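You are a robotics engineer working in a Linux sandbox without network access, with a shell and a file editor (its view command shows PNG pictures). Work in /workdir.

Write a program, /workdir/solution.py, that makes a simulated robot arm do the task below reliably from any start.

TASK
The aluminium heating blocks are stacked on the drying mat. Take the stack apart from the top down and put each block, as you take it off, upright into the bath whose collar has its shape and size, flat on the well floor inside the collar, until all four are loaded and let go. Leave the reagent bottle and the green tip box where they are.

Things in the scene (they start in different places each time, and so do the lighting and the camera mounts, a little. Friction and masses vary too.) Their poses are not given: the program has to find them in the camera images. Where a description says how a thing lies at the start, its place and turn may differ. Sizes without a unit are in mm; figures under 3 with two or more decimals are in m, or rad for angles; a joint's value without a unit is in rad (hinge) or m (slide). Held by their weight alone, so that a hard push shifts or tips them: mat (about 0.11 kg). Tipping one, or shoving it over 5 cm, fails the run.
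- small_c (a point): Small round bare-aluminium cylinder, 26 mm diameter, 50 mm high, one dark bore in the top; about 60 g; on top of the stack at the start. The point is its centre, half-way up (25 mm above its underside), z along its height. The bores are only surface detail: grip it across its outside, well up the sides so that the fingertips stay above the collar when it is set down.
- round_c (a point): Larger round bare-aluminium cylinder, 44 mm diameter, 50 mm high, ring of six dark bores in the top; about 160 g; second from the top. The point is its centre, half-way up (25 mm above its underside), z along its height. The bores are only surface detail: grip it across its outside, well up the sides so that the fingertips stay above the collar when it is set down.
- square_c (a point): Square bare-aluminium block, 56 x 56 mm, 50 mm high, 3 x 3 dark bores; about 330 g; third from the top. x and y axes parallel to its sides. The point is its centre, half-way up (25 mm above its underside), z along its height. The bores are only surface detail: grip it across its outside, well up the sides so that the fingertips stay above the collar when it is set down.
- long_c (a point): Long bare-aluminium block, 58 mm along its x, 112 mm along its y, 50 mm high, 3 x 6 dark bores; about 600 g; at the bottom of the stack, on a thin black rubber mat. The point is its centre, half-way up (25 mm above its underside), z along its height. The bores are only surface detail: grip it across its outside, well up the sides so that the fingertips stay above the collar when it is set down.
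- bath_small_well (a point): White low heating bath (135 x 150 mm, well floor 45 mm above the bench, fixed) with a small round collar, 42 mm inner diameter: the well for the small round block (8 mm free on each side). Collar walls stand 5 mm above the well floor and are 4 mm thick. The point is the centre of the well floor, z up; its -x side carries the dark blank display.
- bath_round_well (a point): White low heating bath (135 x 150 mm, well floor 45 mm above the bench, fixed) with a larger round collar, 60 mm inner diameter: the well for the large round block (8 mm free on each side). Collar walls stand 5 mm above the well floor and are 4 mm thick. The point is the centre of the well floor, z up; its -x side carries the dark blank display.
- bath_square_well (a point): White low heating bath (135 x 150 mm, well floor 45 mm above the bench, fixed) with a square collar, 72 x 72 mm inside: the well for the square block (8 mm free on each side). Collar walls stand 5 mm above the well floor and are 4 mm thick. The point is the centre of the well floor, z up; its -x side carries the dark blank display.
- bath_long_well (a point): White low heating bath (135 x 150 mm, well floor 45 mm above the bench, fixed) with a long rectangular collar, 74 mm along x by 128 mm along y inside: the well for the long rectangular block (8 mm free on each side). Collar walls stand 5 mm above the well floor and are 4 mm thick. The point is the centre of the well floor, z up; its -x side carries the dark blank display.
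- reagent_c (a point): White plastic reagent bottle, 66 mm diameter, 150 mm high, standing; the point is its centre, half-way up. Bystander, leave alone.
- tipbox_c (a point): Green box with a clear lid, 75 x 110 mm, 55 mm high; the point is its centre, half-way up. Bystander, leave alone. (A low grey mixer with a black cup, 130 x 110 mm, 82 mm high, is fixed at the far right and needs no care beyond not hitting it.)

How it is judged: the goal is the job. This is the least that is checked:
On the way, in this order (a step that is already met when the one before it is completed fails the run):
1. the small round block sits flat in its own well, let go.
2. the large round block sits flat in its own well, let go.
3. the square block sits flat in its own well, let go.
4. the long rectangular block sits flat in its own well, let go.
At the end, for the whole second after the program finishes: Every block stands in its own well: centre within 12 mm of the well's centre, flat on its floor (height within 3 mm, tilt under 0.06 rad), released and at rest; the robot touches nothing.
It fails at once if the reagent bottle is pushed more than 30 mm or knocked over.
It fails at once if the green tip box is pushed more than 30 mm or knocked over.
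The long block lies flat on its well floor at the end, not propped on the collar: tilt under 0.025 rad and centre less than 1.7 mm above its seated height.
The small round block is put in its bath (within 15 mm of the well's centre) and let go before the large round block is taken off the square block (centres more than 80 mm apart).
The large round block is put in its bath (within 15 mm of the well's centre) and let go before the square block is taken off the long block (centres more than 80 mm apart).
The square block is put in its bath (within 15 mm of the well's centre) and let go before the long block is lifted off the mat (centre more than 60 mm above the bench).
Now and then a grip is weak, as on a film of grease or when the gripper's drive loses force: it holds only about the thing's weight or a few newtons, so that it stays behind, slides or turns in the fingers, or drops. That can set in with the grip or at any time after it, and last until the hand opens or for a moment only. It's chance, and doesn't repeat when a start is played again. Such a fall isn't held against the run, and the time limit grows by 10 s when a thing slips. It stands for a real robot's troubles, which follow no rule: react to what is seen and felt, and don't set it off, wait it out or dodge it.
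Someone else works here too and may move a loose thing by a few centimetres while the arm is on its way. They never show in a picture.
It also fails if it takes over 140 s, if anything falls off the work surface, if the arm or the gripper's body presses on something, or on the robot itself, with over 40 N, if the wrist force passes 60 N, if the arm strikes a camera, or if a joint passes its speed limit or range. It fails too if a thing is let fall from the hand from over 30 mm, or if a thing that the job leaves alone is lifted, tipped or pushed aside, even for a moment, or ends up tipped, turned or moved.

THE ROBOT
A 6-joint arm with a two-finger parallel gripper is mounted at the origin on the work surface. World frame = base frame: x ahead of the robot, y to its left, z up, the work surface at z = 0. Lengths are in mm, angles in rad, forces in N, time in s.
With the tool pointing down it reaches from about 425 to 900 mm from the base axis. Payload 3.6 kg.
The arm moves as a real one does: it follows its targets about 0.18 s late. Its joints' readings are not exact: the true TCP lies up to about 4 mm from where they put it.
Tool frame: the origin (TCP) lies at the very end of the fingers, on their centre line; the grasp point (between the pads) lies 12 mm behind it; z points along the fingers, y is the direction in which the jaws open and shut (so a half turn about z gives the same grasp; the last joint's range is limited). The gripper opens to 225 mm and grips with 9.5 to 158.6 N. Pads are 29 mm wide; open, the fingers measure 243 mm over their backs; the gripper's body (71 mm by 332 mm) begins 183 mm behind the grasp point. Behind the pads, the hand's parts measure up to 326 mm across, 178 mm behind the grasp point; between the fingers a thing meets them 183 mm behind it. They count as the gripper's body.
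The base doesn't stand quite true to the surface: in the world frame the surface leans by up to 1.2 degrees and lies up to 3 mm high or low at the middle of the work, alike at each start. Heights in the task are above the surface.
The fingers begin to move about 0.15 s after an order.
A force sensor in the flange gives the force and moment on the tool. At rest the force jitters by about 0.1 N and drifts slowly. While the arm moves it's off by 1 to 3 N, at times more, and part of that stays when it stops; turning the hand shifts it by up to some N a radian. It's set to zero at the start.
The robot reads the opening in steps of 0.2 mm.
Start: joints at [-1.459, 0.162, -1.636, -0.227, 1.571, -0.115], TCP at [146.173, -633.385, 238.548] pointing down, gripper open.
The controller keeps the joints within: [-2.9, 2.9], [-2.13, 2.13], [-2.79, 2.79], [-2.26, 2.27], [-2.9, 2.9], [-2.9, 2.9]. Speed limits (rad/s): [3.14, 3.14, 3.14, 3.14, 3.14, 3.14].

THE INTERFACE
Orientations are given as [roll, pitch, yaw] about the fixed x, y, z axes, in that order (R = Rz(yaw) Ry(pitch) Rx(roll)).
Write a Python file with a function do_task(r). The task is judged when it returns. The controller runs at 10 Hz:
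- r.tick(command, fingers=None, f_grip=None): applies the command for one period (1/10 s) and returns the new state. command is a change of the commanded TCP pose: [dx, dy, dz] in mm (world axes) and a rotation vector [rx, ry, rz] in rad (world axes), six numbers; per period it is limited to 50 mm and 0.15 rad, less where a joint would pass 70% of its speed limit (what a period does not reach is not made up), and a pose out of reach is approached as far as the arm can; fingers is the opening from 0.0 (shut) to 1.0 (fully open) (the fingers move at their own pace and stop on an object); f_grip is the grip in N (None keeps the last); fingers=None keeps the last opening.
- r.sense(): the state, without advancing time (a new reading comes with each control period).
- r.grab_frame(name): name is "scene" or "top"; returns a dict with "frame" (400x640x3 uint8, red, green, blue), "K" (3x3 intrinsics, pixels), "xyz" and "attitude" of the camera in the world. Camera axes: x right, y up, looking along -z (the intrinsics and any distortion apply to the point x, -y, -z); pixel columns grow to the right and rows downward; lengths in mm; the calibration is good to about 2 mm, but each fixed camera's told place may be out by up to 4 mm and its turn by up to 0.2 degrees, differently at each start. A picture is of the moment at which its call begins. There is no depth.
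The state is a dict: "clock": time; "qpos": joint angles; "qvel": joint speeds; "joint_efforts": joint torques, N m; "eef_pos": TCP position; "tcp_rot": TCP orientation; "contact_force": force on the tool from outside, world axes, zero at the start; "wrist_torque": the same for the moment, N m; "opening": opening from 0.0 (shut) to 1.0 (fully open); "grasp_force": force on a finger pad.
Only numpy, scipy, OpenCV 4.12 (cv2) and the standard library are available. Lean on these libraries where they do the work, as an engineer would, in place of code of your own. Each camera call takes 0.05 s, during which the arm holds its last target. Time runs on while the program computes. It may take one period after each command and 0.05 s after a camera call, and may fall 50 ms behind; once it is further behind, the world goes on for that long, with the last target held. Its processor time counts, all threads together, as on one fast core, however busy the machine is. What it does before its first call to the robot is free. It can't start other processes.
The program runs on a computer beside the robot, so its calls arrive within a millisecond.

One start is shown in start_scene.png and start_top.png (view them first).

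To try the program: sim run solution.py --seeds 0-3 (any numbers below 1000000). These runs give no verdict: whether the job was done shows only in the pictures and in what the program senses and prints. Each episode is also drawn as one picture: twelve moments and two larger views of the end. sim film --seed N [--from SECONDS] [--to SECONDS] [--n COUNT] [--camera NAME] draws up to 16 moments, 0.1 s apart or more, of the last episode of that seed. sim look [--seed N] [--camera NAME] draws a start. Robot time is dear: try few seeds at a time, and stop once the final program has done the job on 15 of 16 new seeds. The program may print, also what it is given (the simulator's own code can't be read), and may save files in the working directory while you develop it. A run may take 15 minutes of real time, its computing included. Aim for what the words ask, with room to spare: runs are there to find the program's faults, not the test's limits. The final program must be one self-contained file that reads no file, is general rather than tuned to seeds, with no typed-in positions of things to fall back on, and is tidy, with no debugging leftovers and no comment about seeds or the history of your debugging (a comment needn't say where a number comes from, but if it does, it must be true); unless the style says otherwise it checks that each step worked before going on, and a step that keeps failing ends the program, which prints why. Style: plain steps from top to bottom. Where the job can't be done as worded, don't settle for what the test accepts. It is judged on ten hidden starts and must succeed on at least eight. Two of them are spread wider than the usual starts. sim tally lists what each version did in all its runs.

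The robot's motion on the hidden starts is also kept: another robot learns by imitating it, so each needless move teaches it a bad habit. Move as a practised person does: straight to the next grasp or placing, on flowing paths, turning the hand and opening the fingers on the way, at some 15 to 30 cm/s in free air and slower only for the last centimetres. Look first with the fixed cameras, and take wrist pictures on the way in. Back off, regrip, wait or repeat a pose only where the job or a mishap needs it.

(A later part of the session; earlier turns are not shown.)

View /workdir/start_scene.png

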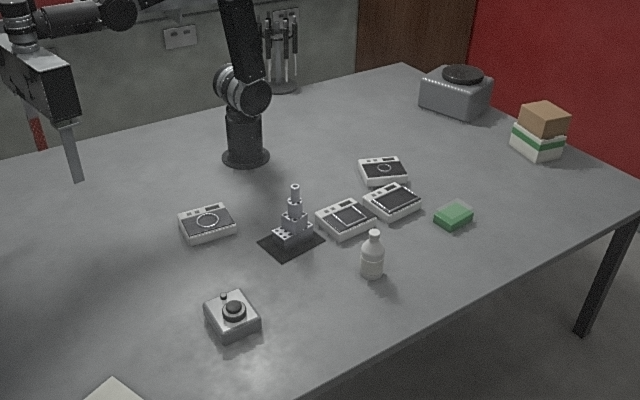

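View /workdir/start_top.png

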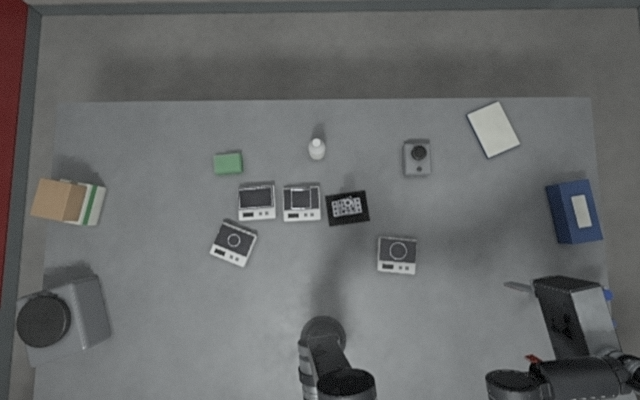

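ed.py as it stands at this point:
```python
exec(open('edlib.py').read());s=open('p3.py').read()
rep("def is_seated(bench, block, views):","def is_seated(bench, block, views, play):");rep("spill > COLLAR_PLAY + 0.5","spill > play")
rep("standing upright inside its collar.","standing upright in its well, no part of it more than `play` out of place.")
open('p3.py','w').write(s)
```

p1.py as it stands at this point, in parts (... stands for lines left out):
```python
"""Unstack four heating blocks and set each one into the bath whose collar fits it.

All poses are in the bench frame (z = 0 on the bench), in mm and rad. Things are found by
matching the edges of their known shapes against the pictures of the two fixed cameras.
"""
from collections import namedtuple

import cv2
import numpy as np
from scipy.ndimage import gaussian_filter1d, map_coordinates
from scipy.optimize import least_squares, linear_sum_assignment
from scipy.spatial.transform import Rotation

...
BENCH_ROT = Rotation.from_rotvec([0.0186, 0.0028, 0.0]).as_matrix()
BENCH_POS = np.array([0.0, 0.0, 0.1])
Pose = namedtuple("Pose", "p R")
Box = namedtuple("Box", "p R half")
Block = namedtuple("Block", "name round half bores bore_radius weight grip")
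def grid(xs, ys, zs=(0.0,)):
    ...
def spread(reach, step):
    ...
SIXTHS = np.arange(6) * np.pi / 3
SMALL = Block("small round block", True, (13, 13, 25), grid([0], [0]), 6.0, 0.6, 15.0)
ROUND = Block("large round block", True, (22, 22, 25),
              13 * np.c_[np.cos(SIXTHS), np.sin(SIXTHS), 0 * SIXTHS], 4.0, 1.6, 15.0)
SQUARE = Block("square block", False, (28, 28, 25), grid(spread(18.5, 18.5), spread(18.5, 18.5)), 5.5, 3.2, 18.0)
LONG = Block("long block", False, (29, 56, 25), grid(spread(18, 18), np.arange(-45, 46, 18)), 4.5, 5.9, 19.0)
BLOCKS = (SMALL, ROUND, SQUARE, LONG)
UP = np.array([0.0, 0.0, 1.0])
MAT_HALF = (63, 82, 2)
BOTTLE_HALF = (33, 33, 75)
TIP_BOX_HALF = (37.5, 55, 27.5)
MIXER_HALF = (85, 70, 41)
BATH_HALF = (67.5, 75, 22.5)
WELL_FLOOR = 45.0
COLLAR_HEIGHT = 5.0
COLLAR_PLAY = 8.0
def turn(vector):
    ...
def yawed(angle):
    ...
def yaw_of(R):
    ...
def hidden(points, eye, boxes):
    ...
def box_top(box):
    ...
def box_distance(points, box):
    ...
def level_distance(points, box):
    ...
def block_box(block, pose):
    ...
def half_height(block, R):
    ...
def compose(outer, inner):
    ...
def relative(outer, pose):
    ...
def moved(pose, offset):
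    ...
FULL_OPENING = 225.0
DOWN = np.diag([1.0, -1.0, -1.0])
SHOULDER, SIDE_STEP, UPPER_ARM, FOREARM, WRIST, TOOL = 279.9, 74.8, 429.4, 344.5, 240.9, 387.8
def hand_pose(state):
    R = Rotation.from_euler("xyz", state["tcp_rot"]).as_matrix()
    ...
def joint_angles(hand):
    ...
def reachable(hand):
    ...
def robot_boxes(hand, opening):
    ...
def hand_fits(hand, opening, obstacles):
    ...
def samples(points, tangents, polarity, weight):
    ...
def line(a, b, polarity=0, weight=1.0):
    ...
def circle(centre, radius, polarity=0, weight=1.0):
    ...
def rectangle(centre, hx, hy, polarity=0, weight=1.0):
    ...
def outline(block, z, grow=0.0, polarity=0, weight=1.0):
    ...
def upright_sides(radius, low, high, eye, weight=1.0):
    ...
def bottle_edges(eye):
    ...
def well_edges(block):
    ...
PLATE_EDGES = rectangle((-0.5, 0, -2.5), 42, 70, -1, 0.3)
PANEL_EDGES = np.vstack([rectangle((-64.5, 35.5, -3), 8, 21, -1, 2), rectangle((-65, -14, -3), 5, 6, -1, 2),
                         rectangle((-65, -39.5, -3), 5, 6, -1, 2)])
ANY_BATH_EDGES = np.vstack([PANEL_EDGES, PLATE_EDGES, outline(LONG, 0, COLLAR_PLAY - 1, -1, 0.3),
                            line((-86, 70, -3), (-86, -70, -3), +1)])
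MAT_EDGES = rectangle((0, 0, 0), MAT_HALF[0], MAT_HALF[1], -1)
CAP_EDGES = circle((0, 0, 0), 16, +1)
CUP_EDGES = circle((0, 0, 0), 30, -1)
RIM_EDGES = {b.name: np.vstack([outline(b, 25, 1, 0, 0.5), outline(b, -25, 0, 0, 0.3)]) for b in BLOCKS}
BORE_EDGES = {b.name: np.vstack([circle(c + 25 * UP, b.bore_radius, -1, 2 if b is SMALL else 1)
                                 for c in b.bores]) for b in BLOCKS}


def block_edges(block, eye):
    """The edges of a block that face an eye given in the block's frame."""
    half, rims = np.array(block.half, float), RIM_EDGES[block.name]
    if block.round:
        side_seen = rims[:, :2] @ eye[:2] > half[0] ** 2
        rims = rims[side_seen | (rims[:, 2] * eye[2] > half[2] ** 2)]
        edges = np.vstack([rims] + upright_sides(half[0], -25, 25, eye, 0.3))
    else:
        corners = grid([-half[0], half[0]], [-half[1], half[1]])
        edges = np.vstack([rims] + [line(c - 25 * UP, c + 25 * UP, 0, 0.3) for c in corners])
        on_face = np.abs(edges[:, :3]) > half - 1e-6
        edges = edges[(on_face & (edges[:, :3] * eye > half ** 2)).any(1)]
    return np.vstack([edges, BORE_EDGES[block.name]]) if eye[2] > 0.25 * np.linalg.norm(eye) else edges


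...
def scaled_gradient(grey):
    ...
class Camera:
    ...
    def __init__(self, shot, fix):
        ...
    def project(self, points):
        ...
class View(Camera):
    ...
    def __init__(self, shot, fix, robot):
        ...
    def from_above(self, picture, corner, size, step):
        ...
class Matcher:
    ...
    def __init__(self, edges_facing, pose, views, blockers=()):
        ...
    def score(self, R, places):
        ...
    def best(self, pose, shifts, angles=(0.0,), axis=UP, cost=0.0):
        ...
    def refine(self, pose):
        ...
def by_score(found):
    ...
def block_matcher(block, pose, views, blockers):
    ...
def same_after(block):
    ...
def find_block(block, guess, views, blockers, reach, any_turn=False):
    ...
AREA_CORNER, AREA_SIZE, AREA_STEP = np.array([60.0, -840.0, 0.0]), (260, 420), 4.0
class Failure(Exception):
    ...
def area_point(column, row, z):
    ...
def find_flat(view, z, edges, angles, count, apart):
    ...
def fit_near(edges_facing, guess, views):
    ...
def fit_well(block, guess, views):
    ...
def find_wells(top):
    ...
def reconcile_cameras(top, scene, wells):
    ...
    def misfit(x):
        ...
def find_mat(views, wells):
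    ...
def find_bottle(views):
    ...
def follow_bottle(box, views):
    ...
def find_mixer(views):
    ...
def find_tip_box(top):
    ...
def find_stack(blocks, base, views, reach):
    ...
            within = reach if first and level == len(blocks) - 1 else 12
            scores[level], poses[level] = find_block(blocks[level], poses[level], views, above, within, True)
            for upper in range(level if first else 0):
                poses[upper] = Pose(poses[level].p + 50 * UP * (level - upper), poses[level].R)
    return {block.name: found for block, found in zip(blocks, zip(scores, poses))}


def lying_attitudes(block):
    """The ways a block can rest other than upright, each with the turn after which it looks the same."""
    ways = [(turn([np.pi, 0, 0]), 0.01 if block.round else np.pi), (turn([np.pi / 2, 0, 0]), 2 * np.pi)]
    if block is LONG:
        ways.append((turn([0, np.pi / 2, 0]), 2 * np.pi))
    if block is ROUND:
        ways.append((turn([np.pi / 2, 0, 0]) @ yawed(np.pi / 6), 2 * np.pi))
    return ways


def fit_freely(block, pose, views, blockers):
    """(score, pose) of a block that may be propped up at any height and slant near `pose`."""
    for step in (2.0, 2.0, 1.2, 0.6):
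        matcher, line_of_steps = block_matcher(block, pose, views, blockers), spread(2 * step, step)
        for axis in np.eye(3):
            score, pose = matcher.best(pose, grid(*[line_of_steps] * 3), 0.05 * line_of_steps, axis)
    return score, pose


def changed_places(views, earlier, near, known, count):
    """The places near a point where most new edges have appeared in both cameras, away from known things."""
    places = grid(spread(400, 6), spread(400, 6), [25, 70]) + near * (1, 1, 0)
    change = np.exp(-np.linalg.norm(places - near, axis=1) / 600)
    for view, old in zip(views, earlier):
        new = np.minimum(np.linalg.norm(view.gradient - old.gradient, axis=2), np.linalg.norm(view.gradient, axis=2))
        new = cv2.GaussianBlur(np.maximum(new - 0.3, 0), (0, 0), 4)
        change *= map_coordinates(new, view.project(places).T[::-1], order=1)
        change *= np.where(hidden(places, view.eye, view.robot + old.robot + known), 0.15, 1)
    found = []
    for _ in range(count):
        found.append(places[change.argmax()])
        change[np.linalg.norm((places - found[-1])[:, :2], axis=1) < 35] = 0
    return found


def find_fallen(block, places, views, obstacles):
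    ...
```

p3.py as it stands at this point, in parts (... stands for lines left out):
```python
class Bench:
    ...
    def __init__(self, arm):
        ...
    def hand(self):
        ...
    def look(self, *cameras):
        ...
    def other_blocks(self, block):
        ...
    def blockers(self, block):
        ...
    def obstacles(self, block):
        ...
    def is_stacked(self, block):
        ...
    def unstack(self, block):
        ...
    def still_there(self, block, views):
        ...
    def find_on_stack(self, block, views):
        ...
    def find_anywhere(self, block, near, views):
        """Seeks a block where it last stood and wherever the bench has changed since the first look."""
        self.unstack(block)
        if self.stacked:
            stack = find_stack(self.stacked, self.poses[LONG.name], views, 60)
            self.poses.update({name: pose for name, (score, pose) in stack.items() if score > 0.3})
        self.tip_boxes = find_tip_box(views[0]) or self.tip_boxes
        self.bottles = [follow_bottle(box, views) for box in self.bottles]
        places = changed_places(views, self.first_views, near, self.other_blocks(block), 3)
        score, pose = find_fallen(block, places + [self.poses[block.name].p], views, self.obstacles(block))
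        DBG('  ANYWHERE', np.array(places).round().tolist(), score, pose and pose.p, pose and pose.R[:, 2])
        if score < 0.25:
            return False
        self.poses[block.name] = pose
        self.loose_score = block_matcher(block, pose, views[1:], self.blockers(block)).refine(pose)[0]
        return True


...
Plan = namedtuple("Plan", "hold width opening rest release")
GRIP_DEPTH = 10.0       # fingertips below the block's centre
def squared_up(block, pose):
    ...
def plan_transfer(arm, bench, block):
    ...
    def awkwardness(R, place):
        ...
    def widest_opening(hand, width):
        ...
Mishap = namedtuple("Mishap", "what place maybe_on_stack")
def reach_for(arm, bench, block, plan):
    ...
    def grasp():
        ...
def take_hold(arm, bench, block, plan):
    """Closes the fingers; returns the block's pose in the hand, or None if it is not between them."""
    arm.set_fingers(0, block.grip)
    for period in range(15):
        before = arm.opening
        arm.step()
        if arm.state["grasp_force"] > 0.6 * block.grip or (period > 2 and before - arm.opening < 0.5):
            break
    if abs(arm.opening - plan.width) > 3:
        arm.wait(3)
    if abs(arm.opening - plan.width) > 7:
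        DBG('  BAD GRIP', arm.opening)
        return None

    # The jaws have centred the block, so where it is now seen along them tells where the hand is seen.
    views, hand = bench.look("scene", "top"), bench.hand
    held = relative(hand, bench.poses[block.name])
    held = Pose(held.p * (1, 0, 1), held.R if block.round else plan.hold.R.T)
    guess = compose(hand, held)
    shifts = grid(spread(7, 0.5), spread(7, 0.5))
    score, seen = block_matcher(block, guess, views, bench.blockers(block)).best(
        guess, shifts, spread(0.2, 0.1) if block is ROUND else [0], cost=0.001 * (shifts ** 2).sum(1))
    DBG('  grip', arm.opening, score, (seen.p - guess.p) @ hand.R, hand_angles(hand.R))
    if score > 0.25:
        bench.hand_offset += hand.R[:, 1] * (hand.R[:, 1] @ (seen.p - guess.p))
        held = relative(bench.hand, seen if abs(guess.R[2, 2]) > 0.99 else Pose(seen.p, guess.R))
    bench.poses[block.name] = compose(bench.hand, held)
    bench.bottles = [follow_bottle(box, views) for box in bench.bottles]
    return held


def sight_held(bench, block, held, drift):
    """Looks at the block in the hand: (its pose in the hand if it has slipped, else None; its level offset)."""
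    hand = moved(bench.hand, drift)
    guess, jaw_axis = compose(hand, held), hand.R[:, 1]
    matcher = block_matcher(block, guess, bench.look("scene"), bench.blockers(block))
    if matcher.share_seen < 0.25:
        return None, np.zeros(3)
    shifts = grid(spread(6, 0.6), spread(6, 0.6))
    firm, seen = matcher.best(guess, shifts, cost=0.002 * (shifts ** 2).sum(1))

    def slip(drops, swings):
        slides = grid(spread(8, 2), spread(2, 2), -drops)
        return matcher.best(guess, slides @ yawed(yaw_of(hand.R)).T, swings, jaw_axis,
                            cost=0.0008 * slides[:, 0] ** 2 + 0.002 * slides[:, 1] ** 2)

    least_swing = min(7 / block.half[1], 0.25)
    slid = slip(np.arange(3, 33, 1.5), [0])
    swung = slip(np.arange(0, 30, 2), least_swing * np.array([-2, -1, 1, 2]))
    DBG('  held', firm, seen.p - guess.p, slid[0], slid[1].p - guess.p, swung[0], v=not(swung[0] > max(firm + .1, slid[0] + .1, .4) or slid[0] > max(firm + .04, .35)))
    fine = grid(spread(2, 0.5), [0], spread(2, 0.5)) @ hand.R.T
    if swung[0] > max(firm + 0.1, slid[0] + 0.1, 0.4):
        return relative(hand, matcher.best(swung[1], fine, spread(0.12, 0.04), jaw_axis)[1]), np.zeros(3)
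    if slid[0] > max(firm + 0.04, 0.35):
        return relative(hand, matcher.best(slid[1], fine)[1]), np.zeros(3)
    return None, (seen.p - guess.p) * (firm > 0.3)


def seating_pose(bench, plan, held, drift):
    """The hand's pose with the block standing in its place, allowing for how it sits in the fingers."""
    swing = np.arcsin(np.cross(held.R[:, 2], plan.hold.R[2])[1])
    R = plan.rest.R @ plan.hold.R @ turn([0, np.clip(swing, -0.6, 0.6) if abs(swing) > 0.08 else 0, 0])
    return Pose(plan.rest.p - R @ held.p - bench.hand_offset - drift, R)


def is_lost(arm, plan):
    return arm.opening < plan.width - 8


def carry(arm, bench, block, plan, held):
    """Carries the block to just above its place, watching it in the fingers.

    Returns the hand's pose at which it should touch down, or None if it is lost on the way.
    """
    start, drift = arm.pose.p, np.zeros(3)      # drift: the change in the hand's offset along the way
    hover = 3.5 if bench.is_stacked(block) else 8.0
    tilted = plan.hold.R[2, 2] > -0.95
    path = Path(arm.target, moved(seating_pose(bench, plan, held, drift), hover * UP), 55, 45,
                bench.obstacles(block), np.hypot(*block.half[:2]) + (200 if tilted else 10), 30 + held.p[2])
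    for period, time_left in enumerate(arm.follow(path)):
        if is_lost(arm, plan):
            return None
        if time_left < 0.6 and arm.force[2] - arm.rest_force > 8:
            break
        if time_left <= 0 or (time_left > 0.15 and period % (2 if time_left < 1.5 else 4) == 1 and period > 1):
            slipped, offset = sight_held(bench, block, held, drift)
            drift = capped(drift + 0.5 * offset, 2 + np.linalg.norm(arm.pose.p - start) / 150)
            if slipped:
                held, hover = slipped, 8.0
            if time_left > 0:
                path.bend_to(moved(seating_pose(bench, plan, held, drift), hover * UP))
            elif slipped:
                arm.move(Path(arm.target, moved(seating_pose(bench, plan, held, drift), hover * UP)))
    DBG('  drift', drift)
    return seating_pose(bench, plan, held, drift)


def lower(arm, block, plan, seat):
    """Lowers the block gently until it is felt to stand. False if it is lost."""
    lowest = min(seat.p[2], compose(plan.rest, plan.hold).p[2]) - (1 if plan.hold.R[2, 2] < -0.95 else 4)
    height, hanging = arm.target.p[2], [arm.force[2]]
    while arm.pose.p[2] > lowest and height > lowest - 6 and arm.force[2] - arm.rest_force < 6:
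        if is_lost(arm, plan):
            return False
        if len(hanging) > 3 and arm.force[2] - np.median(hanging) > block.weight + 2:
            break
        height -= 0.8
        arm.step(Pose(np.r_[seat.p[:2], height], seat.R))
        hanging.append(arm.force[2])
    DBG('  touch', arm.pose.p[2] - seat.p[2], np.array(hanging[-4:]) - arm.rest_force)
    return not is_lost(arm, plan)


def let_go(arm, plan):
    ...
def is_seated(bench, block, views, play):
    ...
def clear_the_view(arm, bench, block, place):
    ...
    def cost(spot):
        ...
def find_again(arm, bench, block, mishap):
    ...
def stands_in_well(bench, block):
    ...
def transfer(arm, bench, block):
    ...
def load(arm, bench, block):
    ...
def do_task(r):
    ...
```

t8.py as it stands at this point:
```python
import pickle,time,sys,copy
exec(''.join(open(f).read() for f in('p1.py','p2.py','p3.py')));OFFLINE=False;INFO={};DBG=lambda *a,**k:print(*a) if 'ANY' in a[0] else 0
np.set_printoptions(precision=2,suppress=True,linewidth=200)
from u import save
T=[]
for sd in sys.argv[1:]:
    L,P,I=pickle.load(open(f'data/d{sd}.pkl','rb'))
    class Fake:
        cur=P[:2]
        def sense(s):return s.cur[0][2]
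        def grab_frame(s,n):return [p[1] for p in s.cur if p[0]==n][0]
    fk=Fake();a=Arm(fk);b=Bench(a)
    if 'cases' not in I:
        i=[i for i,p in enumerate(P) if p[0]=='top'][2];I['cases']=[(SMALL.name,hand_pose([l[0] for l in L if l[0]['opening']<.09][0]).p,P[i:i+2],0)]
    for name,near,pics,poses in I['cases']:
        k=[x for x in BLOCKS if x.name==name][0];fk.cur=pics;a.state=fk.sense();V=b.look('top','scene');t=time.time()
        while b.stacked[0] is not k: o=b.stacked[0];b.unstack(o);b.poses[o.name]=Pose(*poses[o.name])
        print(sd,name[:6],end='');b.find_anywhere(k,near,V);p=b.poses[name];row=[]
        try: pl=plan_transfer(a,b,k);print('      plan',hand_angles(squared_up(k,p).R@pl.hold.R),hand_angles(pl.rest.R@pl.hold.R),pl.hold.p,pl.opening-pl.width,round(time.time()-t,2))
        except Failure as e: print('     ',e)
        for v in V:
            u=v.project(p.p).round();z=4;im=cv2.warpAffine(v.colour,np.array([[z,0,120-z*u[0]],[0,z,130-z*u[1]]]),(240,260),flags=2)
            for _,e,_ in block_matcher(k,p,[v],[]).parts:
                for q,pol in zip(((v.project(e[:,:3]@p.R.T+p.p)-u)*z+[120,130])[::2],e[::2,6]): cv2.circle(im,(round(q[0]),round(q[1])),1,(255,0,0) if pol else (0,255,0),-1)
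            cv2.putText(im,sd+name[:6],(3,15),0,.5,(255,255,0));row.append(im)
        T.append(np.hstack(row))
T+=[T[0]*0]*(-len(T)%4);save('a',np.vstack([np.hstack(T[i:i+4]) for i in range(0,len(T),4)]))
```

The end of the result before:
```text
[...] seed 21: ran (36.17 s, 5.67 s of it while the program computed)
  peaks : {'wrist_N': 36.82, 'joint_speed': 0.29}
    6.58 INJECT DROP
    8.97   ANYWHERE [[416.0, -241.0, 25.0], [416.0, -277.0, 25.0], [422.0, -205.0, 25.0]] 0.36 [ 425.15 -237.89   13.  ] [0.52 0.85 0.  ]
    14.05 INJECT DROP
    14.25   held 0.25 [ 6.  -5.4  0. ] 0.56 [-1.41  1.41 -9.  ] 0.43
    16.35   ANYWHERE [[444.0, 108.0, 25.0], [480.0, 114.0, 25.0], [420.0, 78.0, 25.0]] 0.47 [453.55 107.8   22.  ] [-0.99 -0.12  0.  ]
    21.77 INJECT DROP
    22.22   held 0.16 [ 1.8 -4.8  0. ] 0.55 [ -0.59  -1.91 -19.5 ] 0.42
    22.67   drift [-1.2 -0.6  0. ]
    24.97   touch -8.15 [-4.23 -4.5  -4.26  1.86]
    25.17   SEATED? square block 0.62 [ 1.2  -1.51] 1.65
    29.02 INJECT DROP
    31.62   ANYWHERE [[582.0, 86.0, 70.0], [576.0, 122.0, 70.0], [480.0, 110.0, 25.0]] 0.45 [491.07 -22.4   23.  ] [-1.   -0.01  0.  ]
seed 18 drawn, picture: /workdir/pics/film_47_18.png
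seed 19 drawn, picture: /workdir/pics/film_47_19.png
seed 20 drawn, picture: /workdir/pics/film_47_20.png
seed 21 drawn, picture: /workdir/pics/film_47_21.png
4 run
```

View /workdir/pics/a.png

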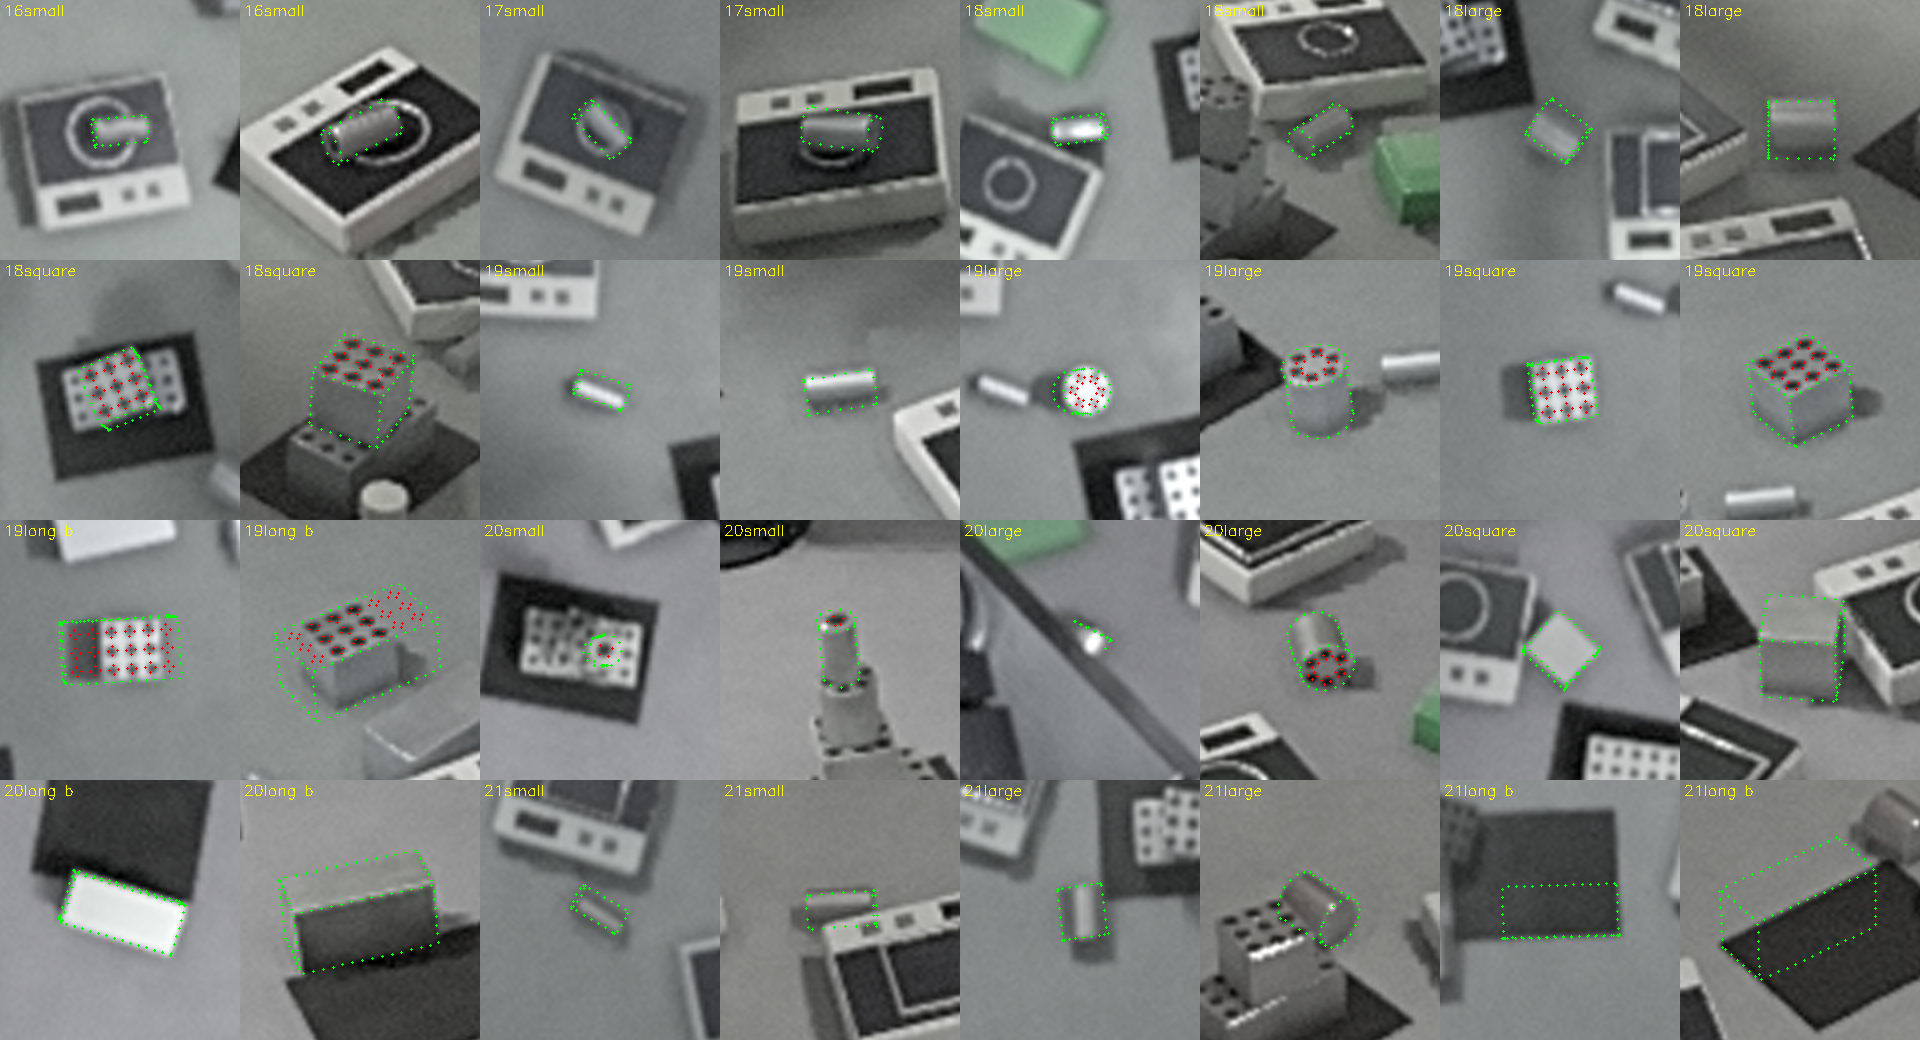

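```bash
cd /workdir; cat > ed.py <<'E'
exec(open('edlib.py').read())
rep("from collections import namedtuple","from collections import namedtuple\nfrom copy import copy")
between("def lying_attitudes","def fit_freely",'''# ---------------------------------------------------------------- finding a fallen block

def attitudes(block, tilts):
    """A block's orientations, a few degrees of yaw apart, when it is tipped over by each of the tilts."""
    for tilt in tilts:
        level = tilt in (0, np.pi)
        for axis in np.eye(3)[:2 if block is LONG and not level else 1]:
            for angle in np.arange(0, same_after(block) if level else 2 * np.pi, 0.35):
                yield yawed(angle) @ turn(tilt * axis)


def new_edges_only(view, earlier):
    """The view with the edges faded out that the earlier view has too."""
    fresh = copy(view)
    change = np.linalg.norm(view.gradient - earlier.gradient, axis=2, keepdims=True)
    fresh.gradient = view.gradient * np.clip(change / 0.45, 0, 1)
    return fresh


''')
between("def changed_places",None,'''def changed_places(views, near, blockers, count):
    """The places near a point that have the most new edges in both views, away from known things."""
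    places = grid(spread(450, 6), spread(450, 6), [25, 70]) + near * (1, 1, 0)
    change = np.exp(-np.linalg.norm(places - near, axis=1) / 600) * (np.hypot(*places.T[:2]) > 300)
    for view in views:
        new = cv2.GaussianBlur(np.maximum(np.linalg.norm(view.gradient, axis=2) - 0.3, 0), (0, 0), 4)
        change *= map_coordinates(new, view.project(places).T[::-1], order=1)
        change *= np.where(hidden(places, view.eye, view.robot + blockers), 0.15, 1)
    found = []
    for _ in range(count):
        found.append(places[change.argmax()])
        change[np.linalg.norm((places - found[-1])[:, :2], axis=1) < 40] = 0
    return found


def bores_end_up(block, pose, views, blockers, expected_axis):
    """Of the poses with the same outline, the one that shows its bores, or else hides them from the cameras."""
    if block.round:
        turns = [turn([tilt, 0, 0]) @ yawed(angle) for tilt in (0, np.pi) for angle in np.arange(0, same_after(block), 0.2)]
    else:
        turns = [np.eye(3), turn([np.pi, 0, 0])]
        turns += [turn(side * np.pi / 2 * axis) for side in (-1, 1) for axis in np.eye(3)[int(block is LONG):2]]

    def evidence(R):
        facing = [view for view in views if sees_bores((view.eye - pose.p) @ R)]
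        matcher = Matcher(lambda eye: BORE_EDGES[block.name], Pose(pose.p, R), facing, blockers)
        shown = matcher.best(Pose(pose.p, R), grid(*[spread(3, 1.5)] * 3))[0] if matcher.share_seen > 0.5 else 0.3
        if OFFLINE: print('          end', R[:, 2], round(shown, 2))
        return shown + 0.04 * R[:, 2] @ expected_axis + 0.03 * abs(R[:, 2] @ pose.R[:, 2])

    return Pose(pose.p, max((pose.R @ R for R in turns), key=evidence))


def find_fallen(block, places, tilts, views, obstacles):
    """(score, pose) of a block that rests, tipped by about one of the tilts, near one of the places."""
    reach = 16 + block.half[1] / 2
    shifts, found = grid(spread(reach, 3.3), spread(reach, 3.3)), []
    for place in places:
        floors = {0} | {round(box_top(box)) for box in obstacles if level_distance(place, box) < 20}
        for floor in floors:
            blockers = [box for box in obstacles if box_top(box) > floor + 10]
            for R in attitudes(block, tilts):
                pose = Pose(np.r_[place[:2], floor + half_height(block, R)], R)
                room = np.min([box_distance(pose.p + shifts, box) for box in obstacles], axis=0)
                free = shifts[room > min(block.half) - 6]
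                if len(free):
                    found.append(block_matcher(block, pose, views, blockers).best(pose, free, (-0.09, 0.09)) + (blockers,))
    fits = []
    for _, pose, blockers in sorted(found, key=by_score)[-8:]:
        fits.append(block_matcher(block, pose, views, blockers).refine(pose))
        score, freed = fit_freely(block, pose, views, blockers)
        all_but_upright = abs(freed.R[2, 2]) > np.cos(0.22) and abs(freed.p[2] - pose.p[2]) < 4
        fits.append((score - (0.15 if all_but_upright else 0.04), freed))
    return max(fits, key=by_score, default=(0, None))

''')
rep("if eye[2] > 0.25 * np.linalg.norm(eye) else edges","if sees_bores(eye) else edges")
rep("def block_edges(","def sees_bores(eye):\n    return eye[2] > 0.25 * np.linalg.norm(eye)\n\n\ndef block_edges(")
open('p1.py','w').write(s)
s=open('p3.py').read()
rep('''first look."""
        self.unstack(block)''','''first look."""
        last, was_stacked = self.poses[block.name], self.is_stacked(block)
        self.unstack(block)''')
between("        places = changed_places","        self.loose_score = block_m",'''        obstacles = self.obstacles(block)
        fresh = [new_edges_only(*pair) for pair in zip(views, self.first_views)]
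        places = changed_places(fresh, near, self.other_blocks(block) + self.first_views[0].robot, 3)
        found = [find_fallen(block, places, (0, np.pi / 2, np.pi), fresh, obstacles)]
        if was_stacked:
            score, pose = find_block(block, last, views, self.blockers(block), 25, True)
            found.append((score - 0.1, pose))
        if max(found, key=by_score)[0] < 0.45:
            score, pose = find_fallen(block, places[:2], (0.4, 0.8, 1.2), fresh, obstacles)
            found.append((score - 0.03, pose))
        score, pose = max(found, key=by_score)
        if score < 0.25:
            return False
        blockers = [box for box in obstacles if box_top(box) > pose.p[2]]
        self.poses[block.name] = pose = bores_end_up(block, pose, views, blockers, last.R[:, 2])
        DBG('  ANYWHERE', np.array(places).round().tolist(), np.array([f[0] for f in found]), pose.p, pose.R[:, 2])
''')
between("def sight_held","def seating_pose",'''def sight_held(bench, block, held, drift, slid_so_far):
    """Looks at the block in the hand: (its pose in the hand if it has slipped, else None; its level offset)."""
    hand = moved(bench.hand, drift)
    guess, jaw_axis = compose(hand, held), hand.R[:, 1]
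    matcher = block_matcher(block, guess, bench.look("scene"), bench.blockers(block))
    if matcher.share_seen < 0.25:
        return None, np.zeros(3)
    shifts = grid(spread(6, 0.6), spread(6, 0.6))
    firm, seen = matcher.best(guess, shifts, cost=0.002 * (shifts ** 2).sum(1))

    def slip(drops, swings):
        slides = grid(spread(8, 2), spread(2, 2), -drops)
        return matcher.best(guess, slides @ yawed(yaw_of(hand.R)).T, swings, jaw_axis,
                            cost=0.001 * slides[:, 0] ** 2 + 0.002 * slides[:, 1] ** 2 + 0.002 * np.abs(slides[:, 2]))

    fine = grid(spread(2, 0.5), [0], spread(2, 0.5)) @ hand.R.T
    slid, slid_pose = slip(np.r_[np.arange(3, 33, 1.5), -np.arange(3, slid_so_far + 1, 1.5)], [0])
    DBG('  held', firm, seen.p - guess.p, slid, slid_pose.p - guess.p, v=not slid > max(firm + .04, .35))
    if not block.round:
        swung, pose = slip(np.arange(0, 30, 2), np.array([-14, -7, 7, 14]) / block.half[1])
        if swung > max(firm + 0.1, slid + 0.1, 0.4):
            DBG('  SWUNG', swung, firm)
            return relative(hand, matcher.best(pose, fine, spread(0.12, 0.04), jaw_axis)[1]), np.zeros(3)
    if slid > max(firm + 0.04, 0.35):
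        return relative(hand, matcher.best(slid_pose, fine)[1]), np.zeros(3)
    return None, (seen.p - guess.p) * (firm > 0.3)


''')
rep("""        if time_left <= 0 or (time_left > 0.15 and period % (2 if time_left < 1.5 else 4) == 1 and period > 1):
            slipped, offset = sight_held(bench, block, held, drift)""","""        look_due = time_left > 0.15 and period > 1 and period % (2 if time_left < 1.5 else 4) == 1
        if not tilted and (look_due or time_left <= 0):
            slipped, offset = sight_held(bench, block, held, drift, held.p[2] - first_depth)""")
rep("    tilted = plan.hold.R[2, 2] > -0.95\n","    tilted, first_depth = is_tilted(plan), held.p[2]\n")
rep("arm.force[2] - arm.rest_force > 8:","arm.force[2] - arm.rest_force > 12:")
rep("(1 if plan.hold.R[2, 2] < -0.95 else 4)","(5 if is_tilted(plan) else 1)\n    pressing = arm.rest_force + (12 if is_tilted(plan) else 6)")
rep("arm.force[2] - arm.rest_force < 6:","arm.force[2] < pressing:")
rep("def is_lost(","def is_tilted(plan):\n    return plan.hold.R[2, 2] > -0.95\n\n\ndef is_lost(")
rep("""    if score > 0.25:
        bench.hand_offset""","""    if score > 0.25 and guess.R[2, 2] > 0.99:
        bench.hand_offset""")
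rep("seen if abs(guess.R[2, 2]) > 0.99 else Pose(seen.p, guess.R))","seen)")
open('p3.py','w').write(s)
E
python3 ed.py; sed -i 's/OFFLINE=False;INFO/OFFLINE=True;INFO/' t8.py; python3 t8.py 16 17 18 19 20 21 | awk '/ end /{sub(/\[.*\]/,"");gsub(/ +/," ");sub(/ end/,"");printf "%s",$0;next}1'
```

View /workdir/pics/a.png

```text
16 small 0.3 0.54  ANYWHERE [[544.0, -236.0, 70.0], [526.0, -200.0, 25.0], [520.0, -500.0, 25.0]] [0.44 0.1  0.41] [ 538.49 -231.86   58.8 ] [ 0.11 -0.99  0.09]
      plan [-0.    0.69 -1.46] [-0.   -0.79 -1.31] [-0. -0. -0.] 40 1.35
17 small 0.3 0.14  ANYWHERE [[395.0, -396.0, 70.0], [359.0, -414.0, 25.0], [635.0, -240.0, 25.0]] [0.39 0.2  0.35] [ 392.21 -396.78   62.6 ] [-0.65 -0.76 -0.09]
      plan [-0.    0.87 -2.28] [ 0.   -0.79 -2.88] [-0. -0. -0.] 40 1.3
18 small 0.59 0.3  ANYWHERE [[586.0, 329.0, 25.0], [622.0, 311.0, 25.0], [568.0, 365.0, 25.0]] [0.44 0.23 0.37] [580.96 339.05  10.2 ] [ 0.08 -0.98 -0.18]
      there is no room to take hold of the small round block
18 large 0.3 0.3 0.3 0.3 0.3 0.3 0.3 0.3 0.3 0.3 0.3 0.3  ANYWHERE [[549.0, 53.0, 25.0], [591.0, 329.0, 25.0], [585.0, 35.0, 25.0]] [0.43 0.05 0.2 ] [555.07  52.02  22.  ] [0.57 0.82 0.  ]
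      plan [ 0.3  -0.5  -2.32] [ 0.    1.05 -2.62] [-0. -0. -0.] 24 1.55
18 square 0.9 0.3 0.3 0.3 0.27 0.14  ANYWHERE [[625.0, 181.0, 70.0], [589.0, 331.0, 25.0], [667.0, 181.0, 70.0]] [0.68 0.61] [635.44 167.86  79.  ] [0. 0. 1.]
      plan [ 0.    0.   -1.16] [ 0.    0.   -1.51] [  0.   0. -10.] 39.99999999999999 1.68
19 small 0.3 0.3  ANYWHERE [[480.0, -251.0, 25.0], [450.0, -221.0, 25.0], [498.0, -215.0, 70.0]] [0.45 0.11] [ 476.67 -258.21   13.  ] [-0.33 -0.95  0.  ]
      plan [ 0.    0.52 -1.9 ] [ 0.   -1.05 -1.05] [-0. -0. -0.] 40 0.91
19 large 0.61 0.36 -0.0 0.03 0.24 0.58 0.3 0.3 0.3 0.3 0.3 0.3  ANYWHERE [[476.0, -262.0, 25.0], [458.0, -328.0, 25.0], [494.0, -346.0, 25.0]] [0.58 0.05] [ 470.82 -332.04   25.  ] [0. 0. 1.]
      plan [ 0.    0.   -0.79] [ 0.    0.   -0.79] [  0.   0. -10.] 40 1.04
19 square 0.89 0.3 0.3 0.3 0.13 0.26  ANYWHERE [[393.0, -176.0, 70.0], [357.0, -158.0, 25.0], [471.0, -230.0, 70.0]] [0.76 0.26] [ 381.15 -174.44   25.  ] [0. 0. 1.]
      plan [ 0.    0.   -1.43] [ 0.    0.   -1.54] [  0.   0. -10.] 39.99999999999999 1.7
19 long b 0.36 0.3 0.09 0.3  ANYWHERE [[393.0, -178.0, 70.0], [483.0, -304.0, 25.0], [393.0, -136.0, 25.0]] [0.31 0.02 0.38] [ 384.86 -167.24   99.43] [-0.13  0.48  0.87]
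      plan [ 0.09  0.01 -1.47] [ 0.    0.52 -1.92] [-0.   -5.   -8.66] 39.99999999999999 7.61
20 small 0.99 0.3  ANYWHERE [[525.0, -322.0, 25.0], [231.0, 242.0, 25.0], [489.0, -172.0, 70.0]] [0.3  0.58] [ 474.7 -136.1  179. ] [0. 0. 1.]
      plan [ 0.    0.   -0.79] [ 0.    0.   -0.79] [  0.   0. -10.] 40 0.94
20 large 0.73 0.51 0.25 0.25 0.4 0.72 0.3 0.3 0.3 0.3 0.3 0.3  ANYWHERE [[550.0, 244.0, 25.0], [760.0, 268.0, 25.0], [484.0, -170.0, 70.0]] [0.55 0.07] [538.78 245.89  30.6 ] [ 0.88 -0.48  0.01]
      plan [-0.    0.77 -0.5 ] [-0.   -0.79 -1.05] [-0.   -7.07 -7.07] 40 1.01
20 square 0.5 0.3 0.07 0.19 0.3 0.3  ANYWHERE [[491.0, -128.0, 70.0], [485.0, -170.0, 70.0], [755.0, 268.0, 25.0]] [0.29 0.24 0.3 ] [ 477.56 -149.47   91.5 ] [0.09 0.71 0.7 ]
      plan [ 0.   -0.28 -1.69] [ 0.    0.52 -1.18] [-0.   -5.   -8.66] 40.0 2.51
20 long b 0.3 0.3 -0.05 0.3  ANYWHERE [[754.0, 261.0, 25.0], [538.0, 243.0, 70.0], [430.0, -69.0, 25.0]] [0.61 0.06] [ 390.18 -117.35   28.8 ] [-0.95  0.3   0.01]
      there is no room to take hold of the long block
21 small 0.3 0.3  ANYWHERE [[416.0, -247.0, 25.0], [434.0, -211.0, 25.0], [350.0, -505.0, 70.0]] [0.37 0.12 0.32] [ 425.15 -237.69   13.  ] [0.52 0.85 0.  ]
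      plan [ 0.   -0.52 -2.12] [ 0.    1.05 -2.88] [-0. -0. -0.] 12 1.18
21 large 0.3 0.3 0.3 0.3 0.3 0.3 0.23 0.24 0.24 0.22 0.22 0.23  ANYWHERE [[444.0, 108.0, 25.0], [420.0, -240.0, 25.0], [480.0, 90.0, 70.0]] [0.46 0.1 ] [453.75 107.4   22.  ] [-0.99 -0.12  0.  ]
      there is no room to take hold of the large round block
21 long b 0.74 0.3 0.3 0.06  ANYWHERE [[582.0, 80.0, 70.0], [576.0, 122.0, 70.0], [558.0, 158.0, 70.0]] [0.24 0.02 0.61] [583.4  118.97  57.59] [-0.2  -0.69  0.7 ]
      plan [ 0.    0.28 -1.85] [ 0.   -0.52 -1.89] [-0.   -5.   -8.66] 40.00000000000001 5.81
```

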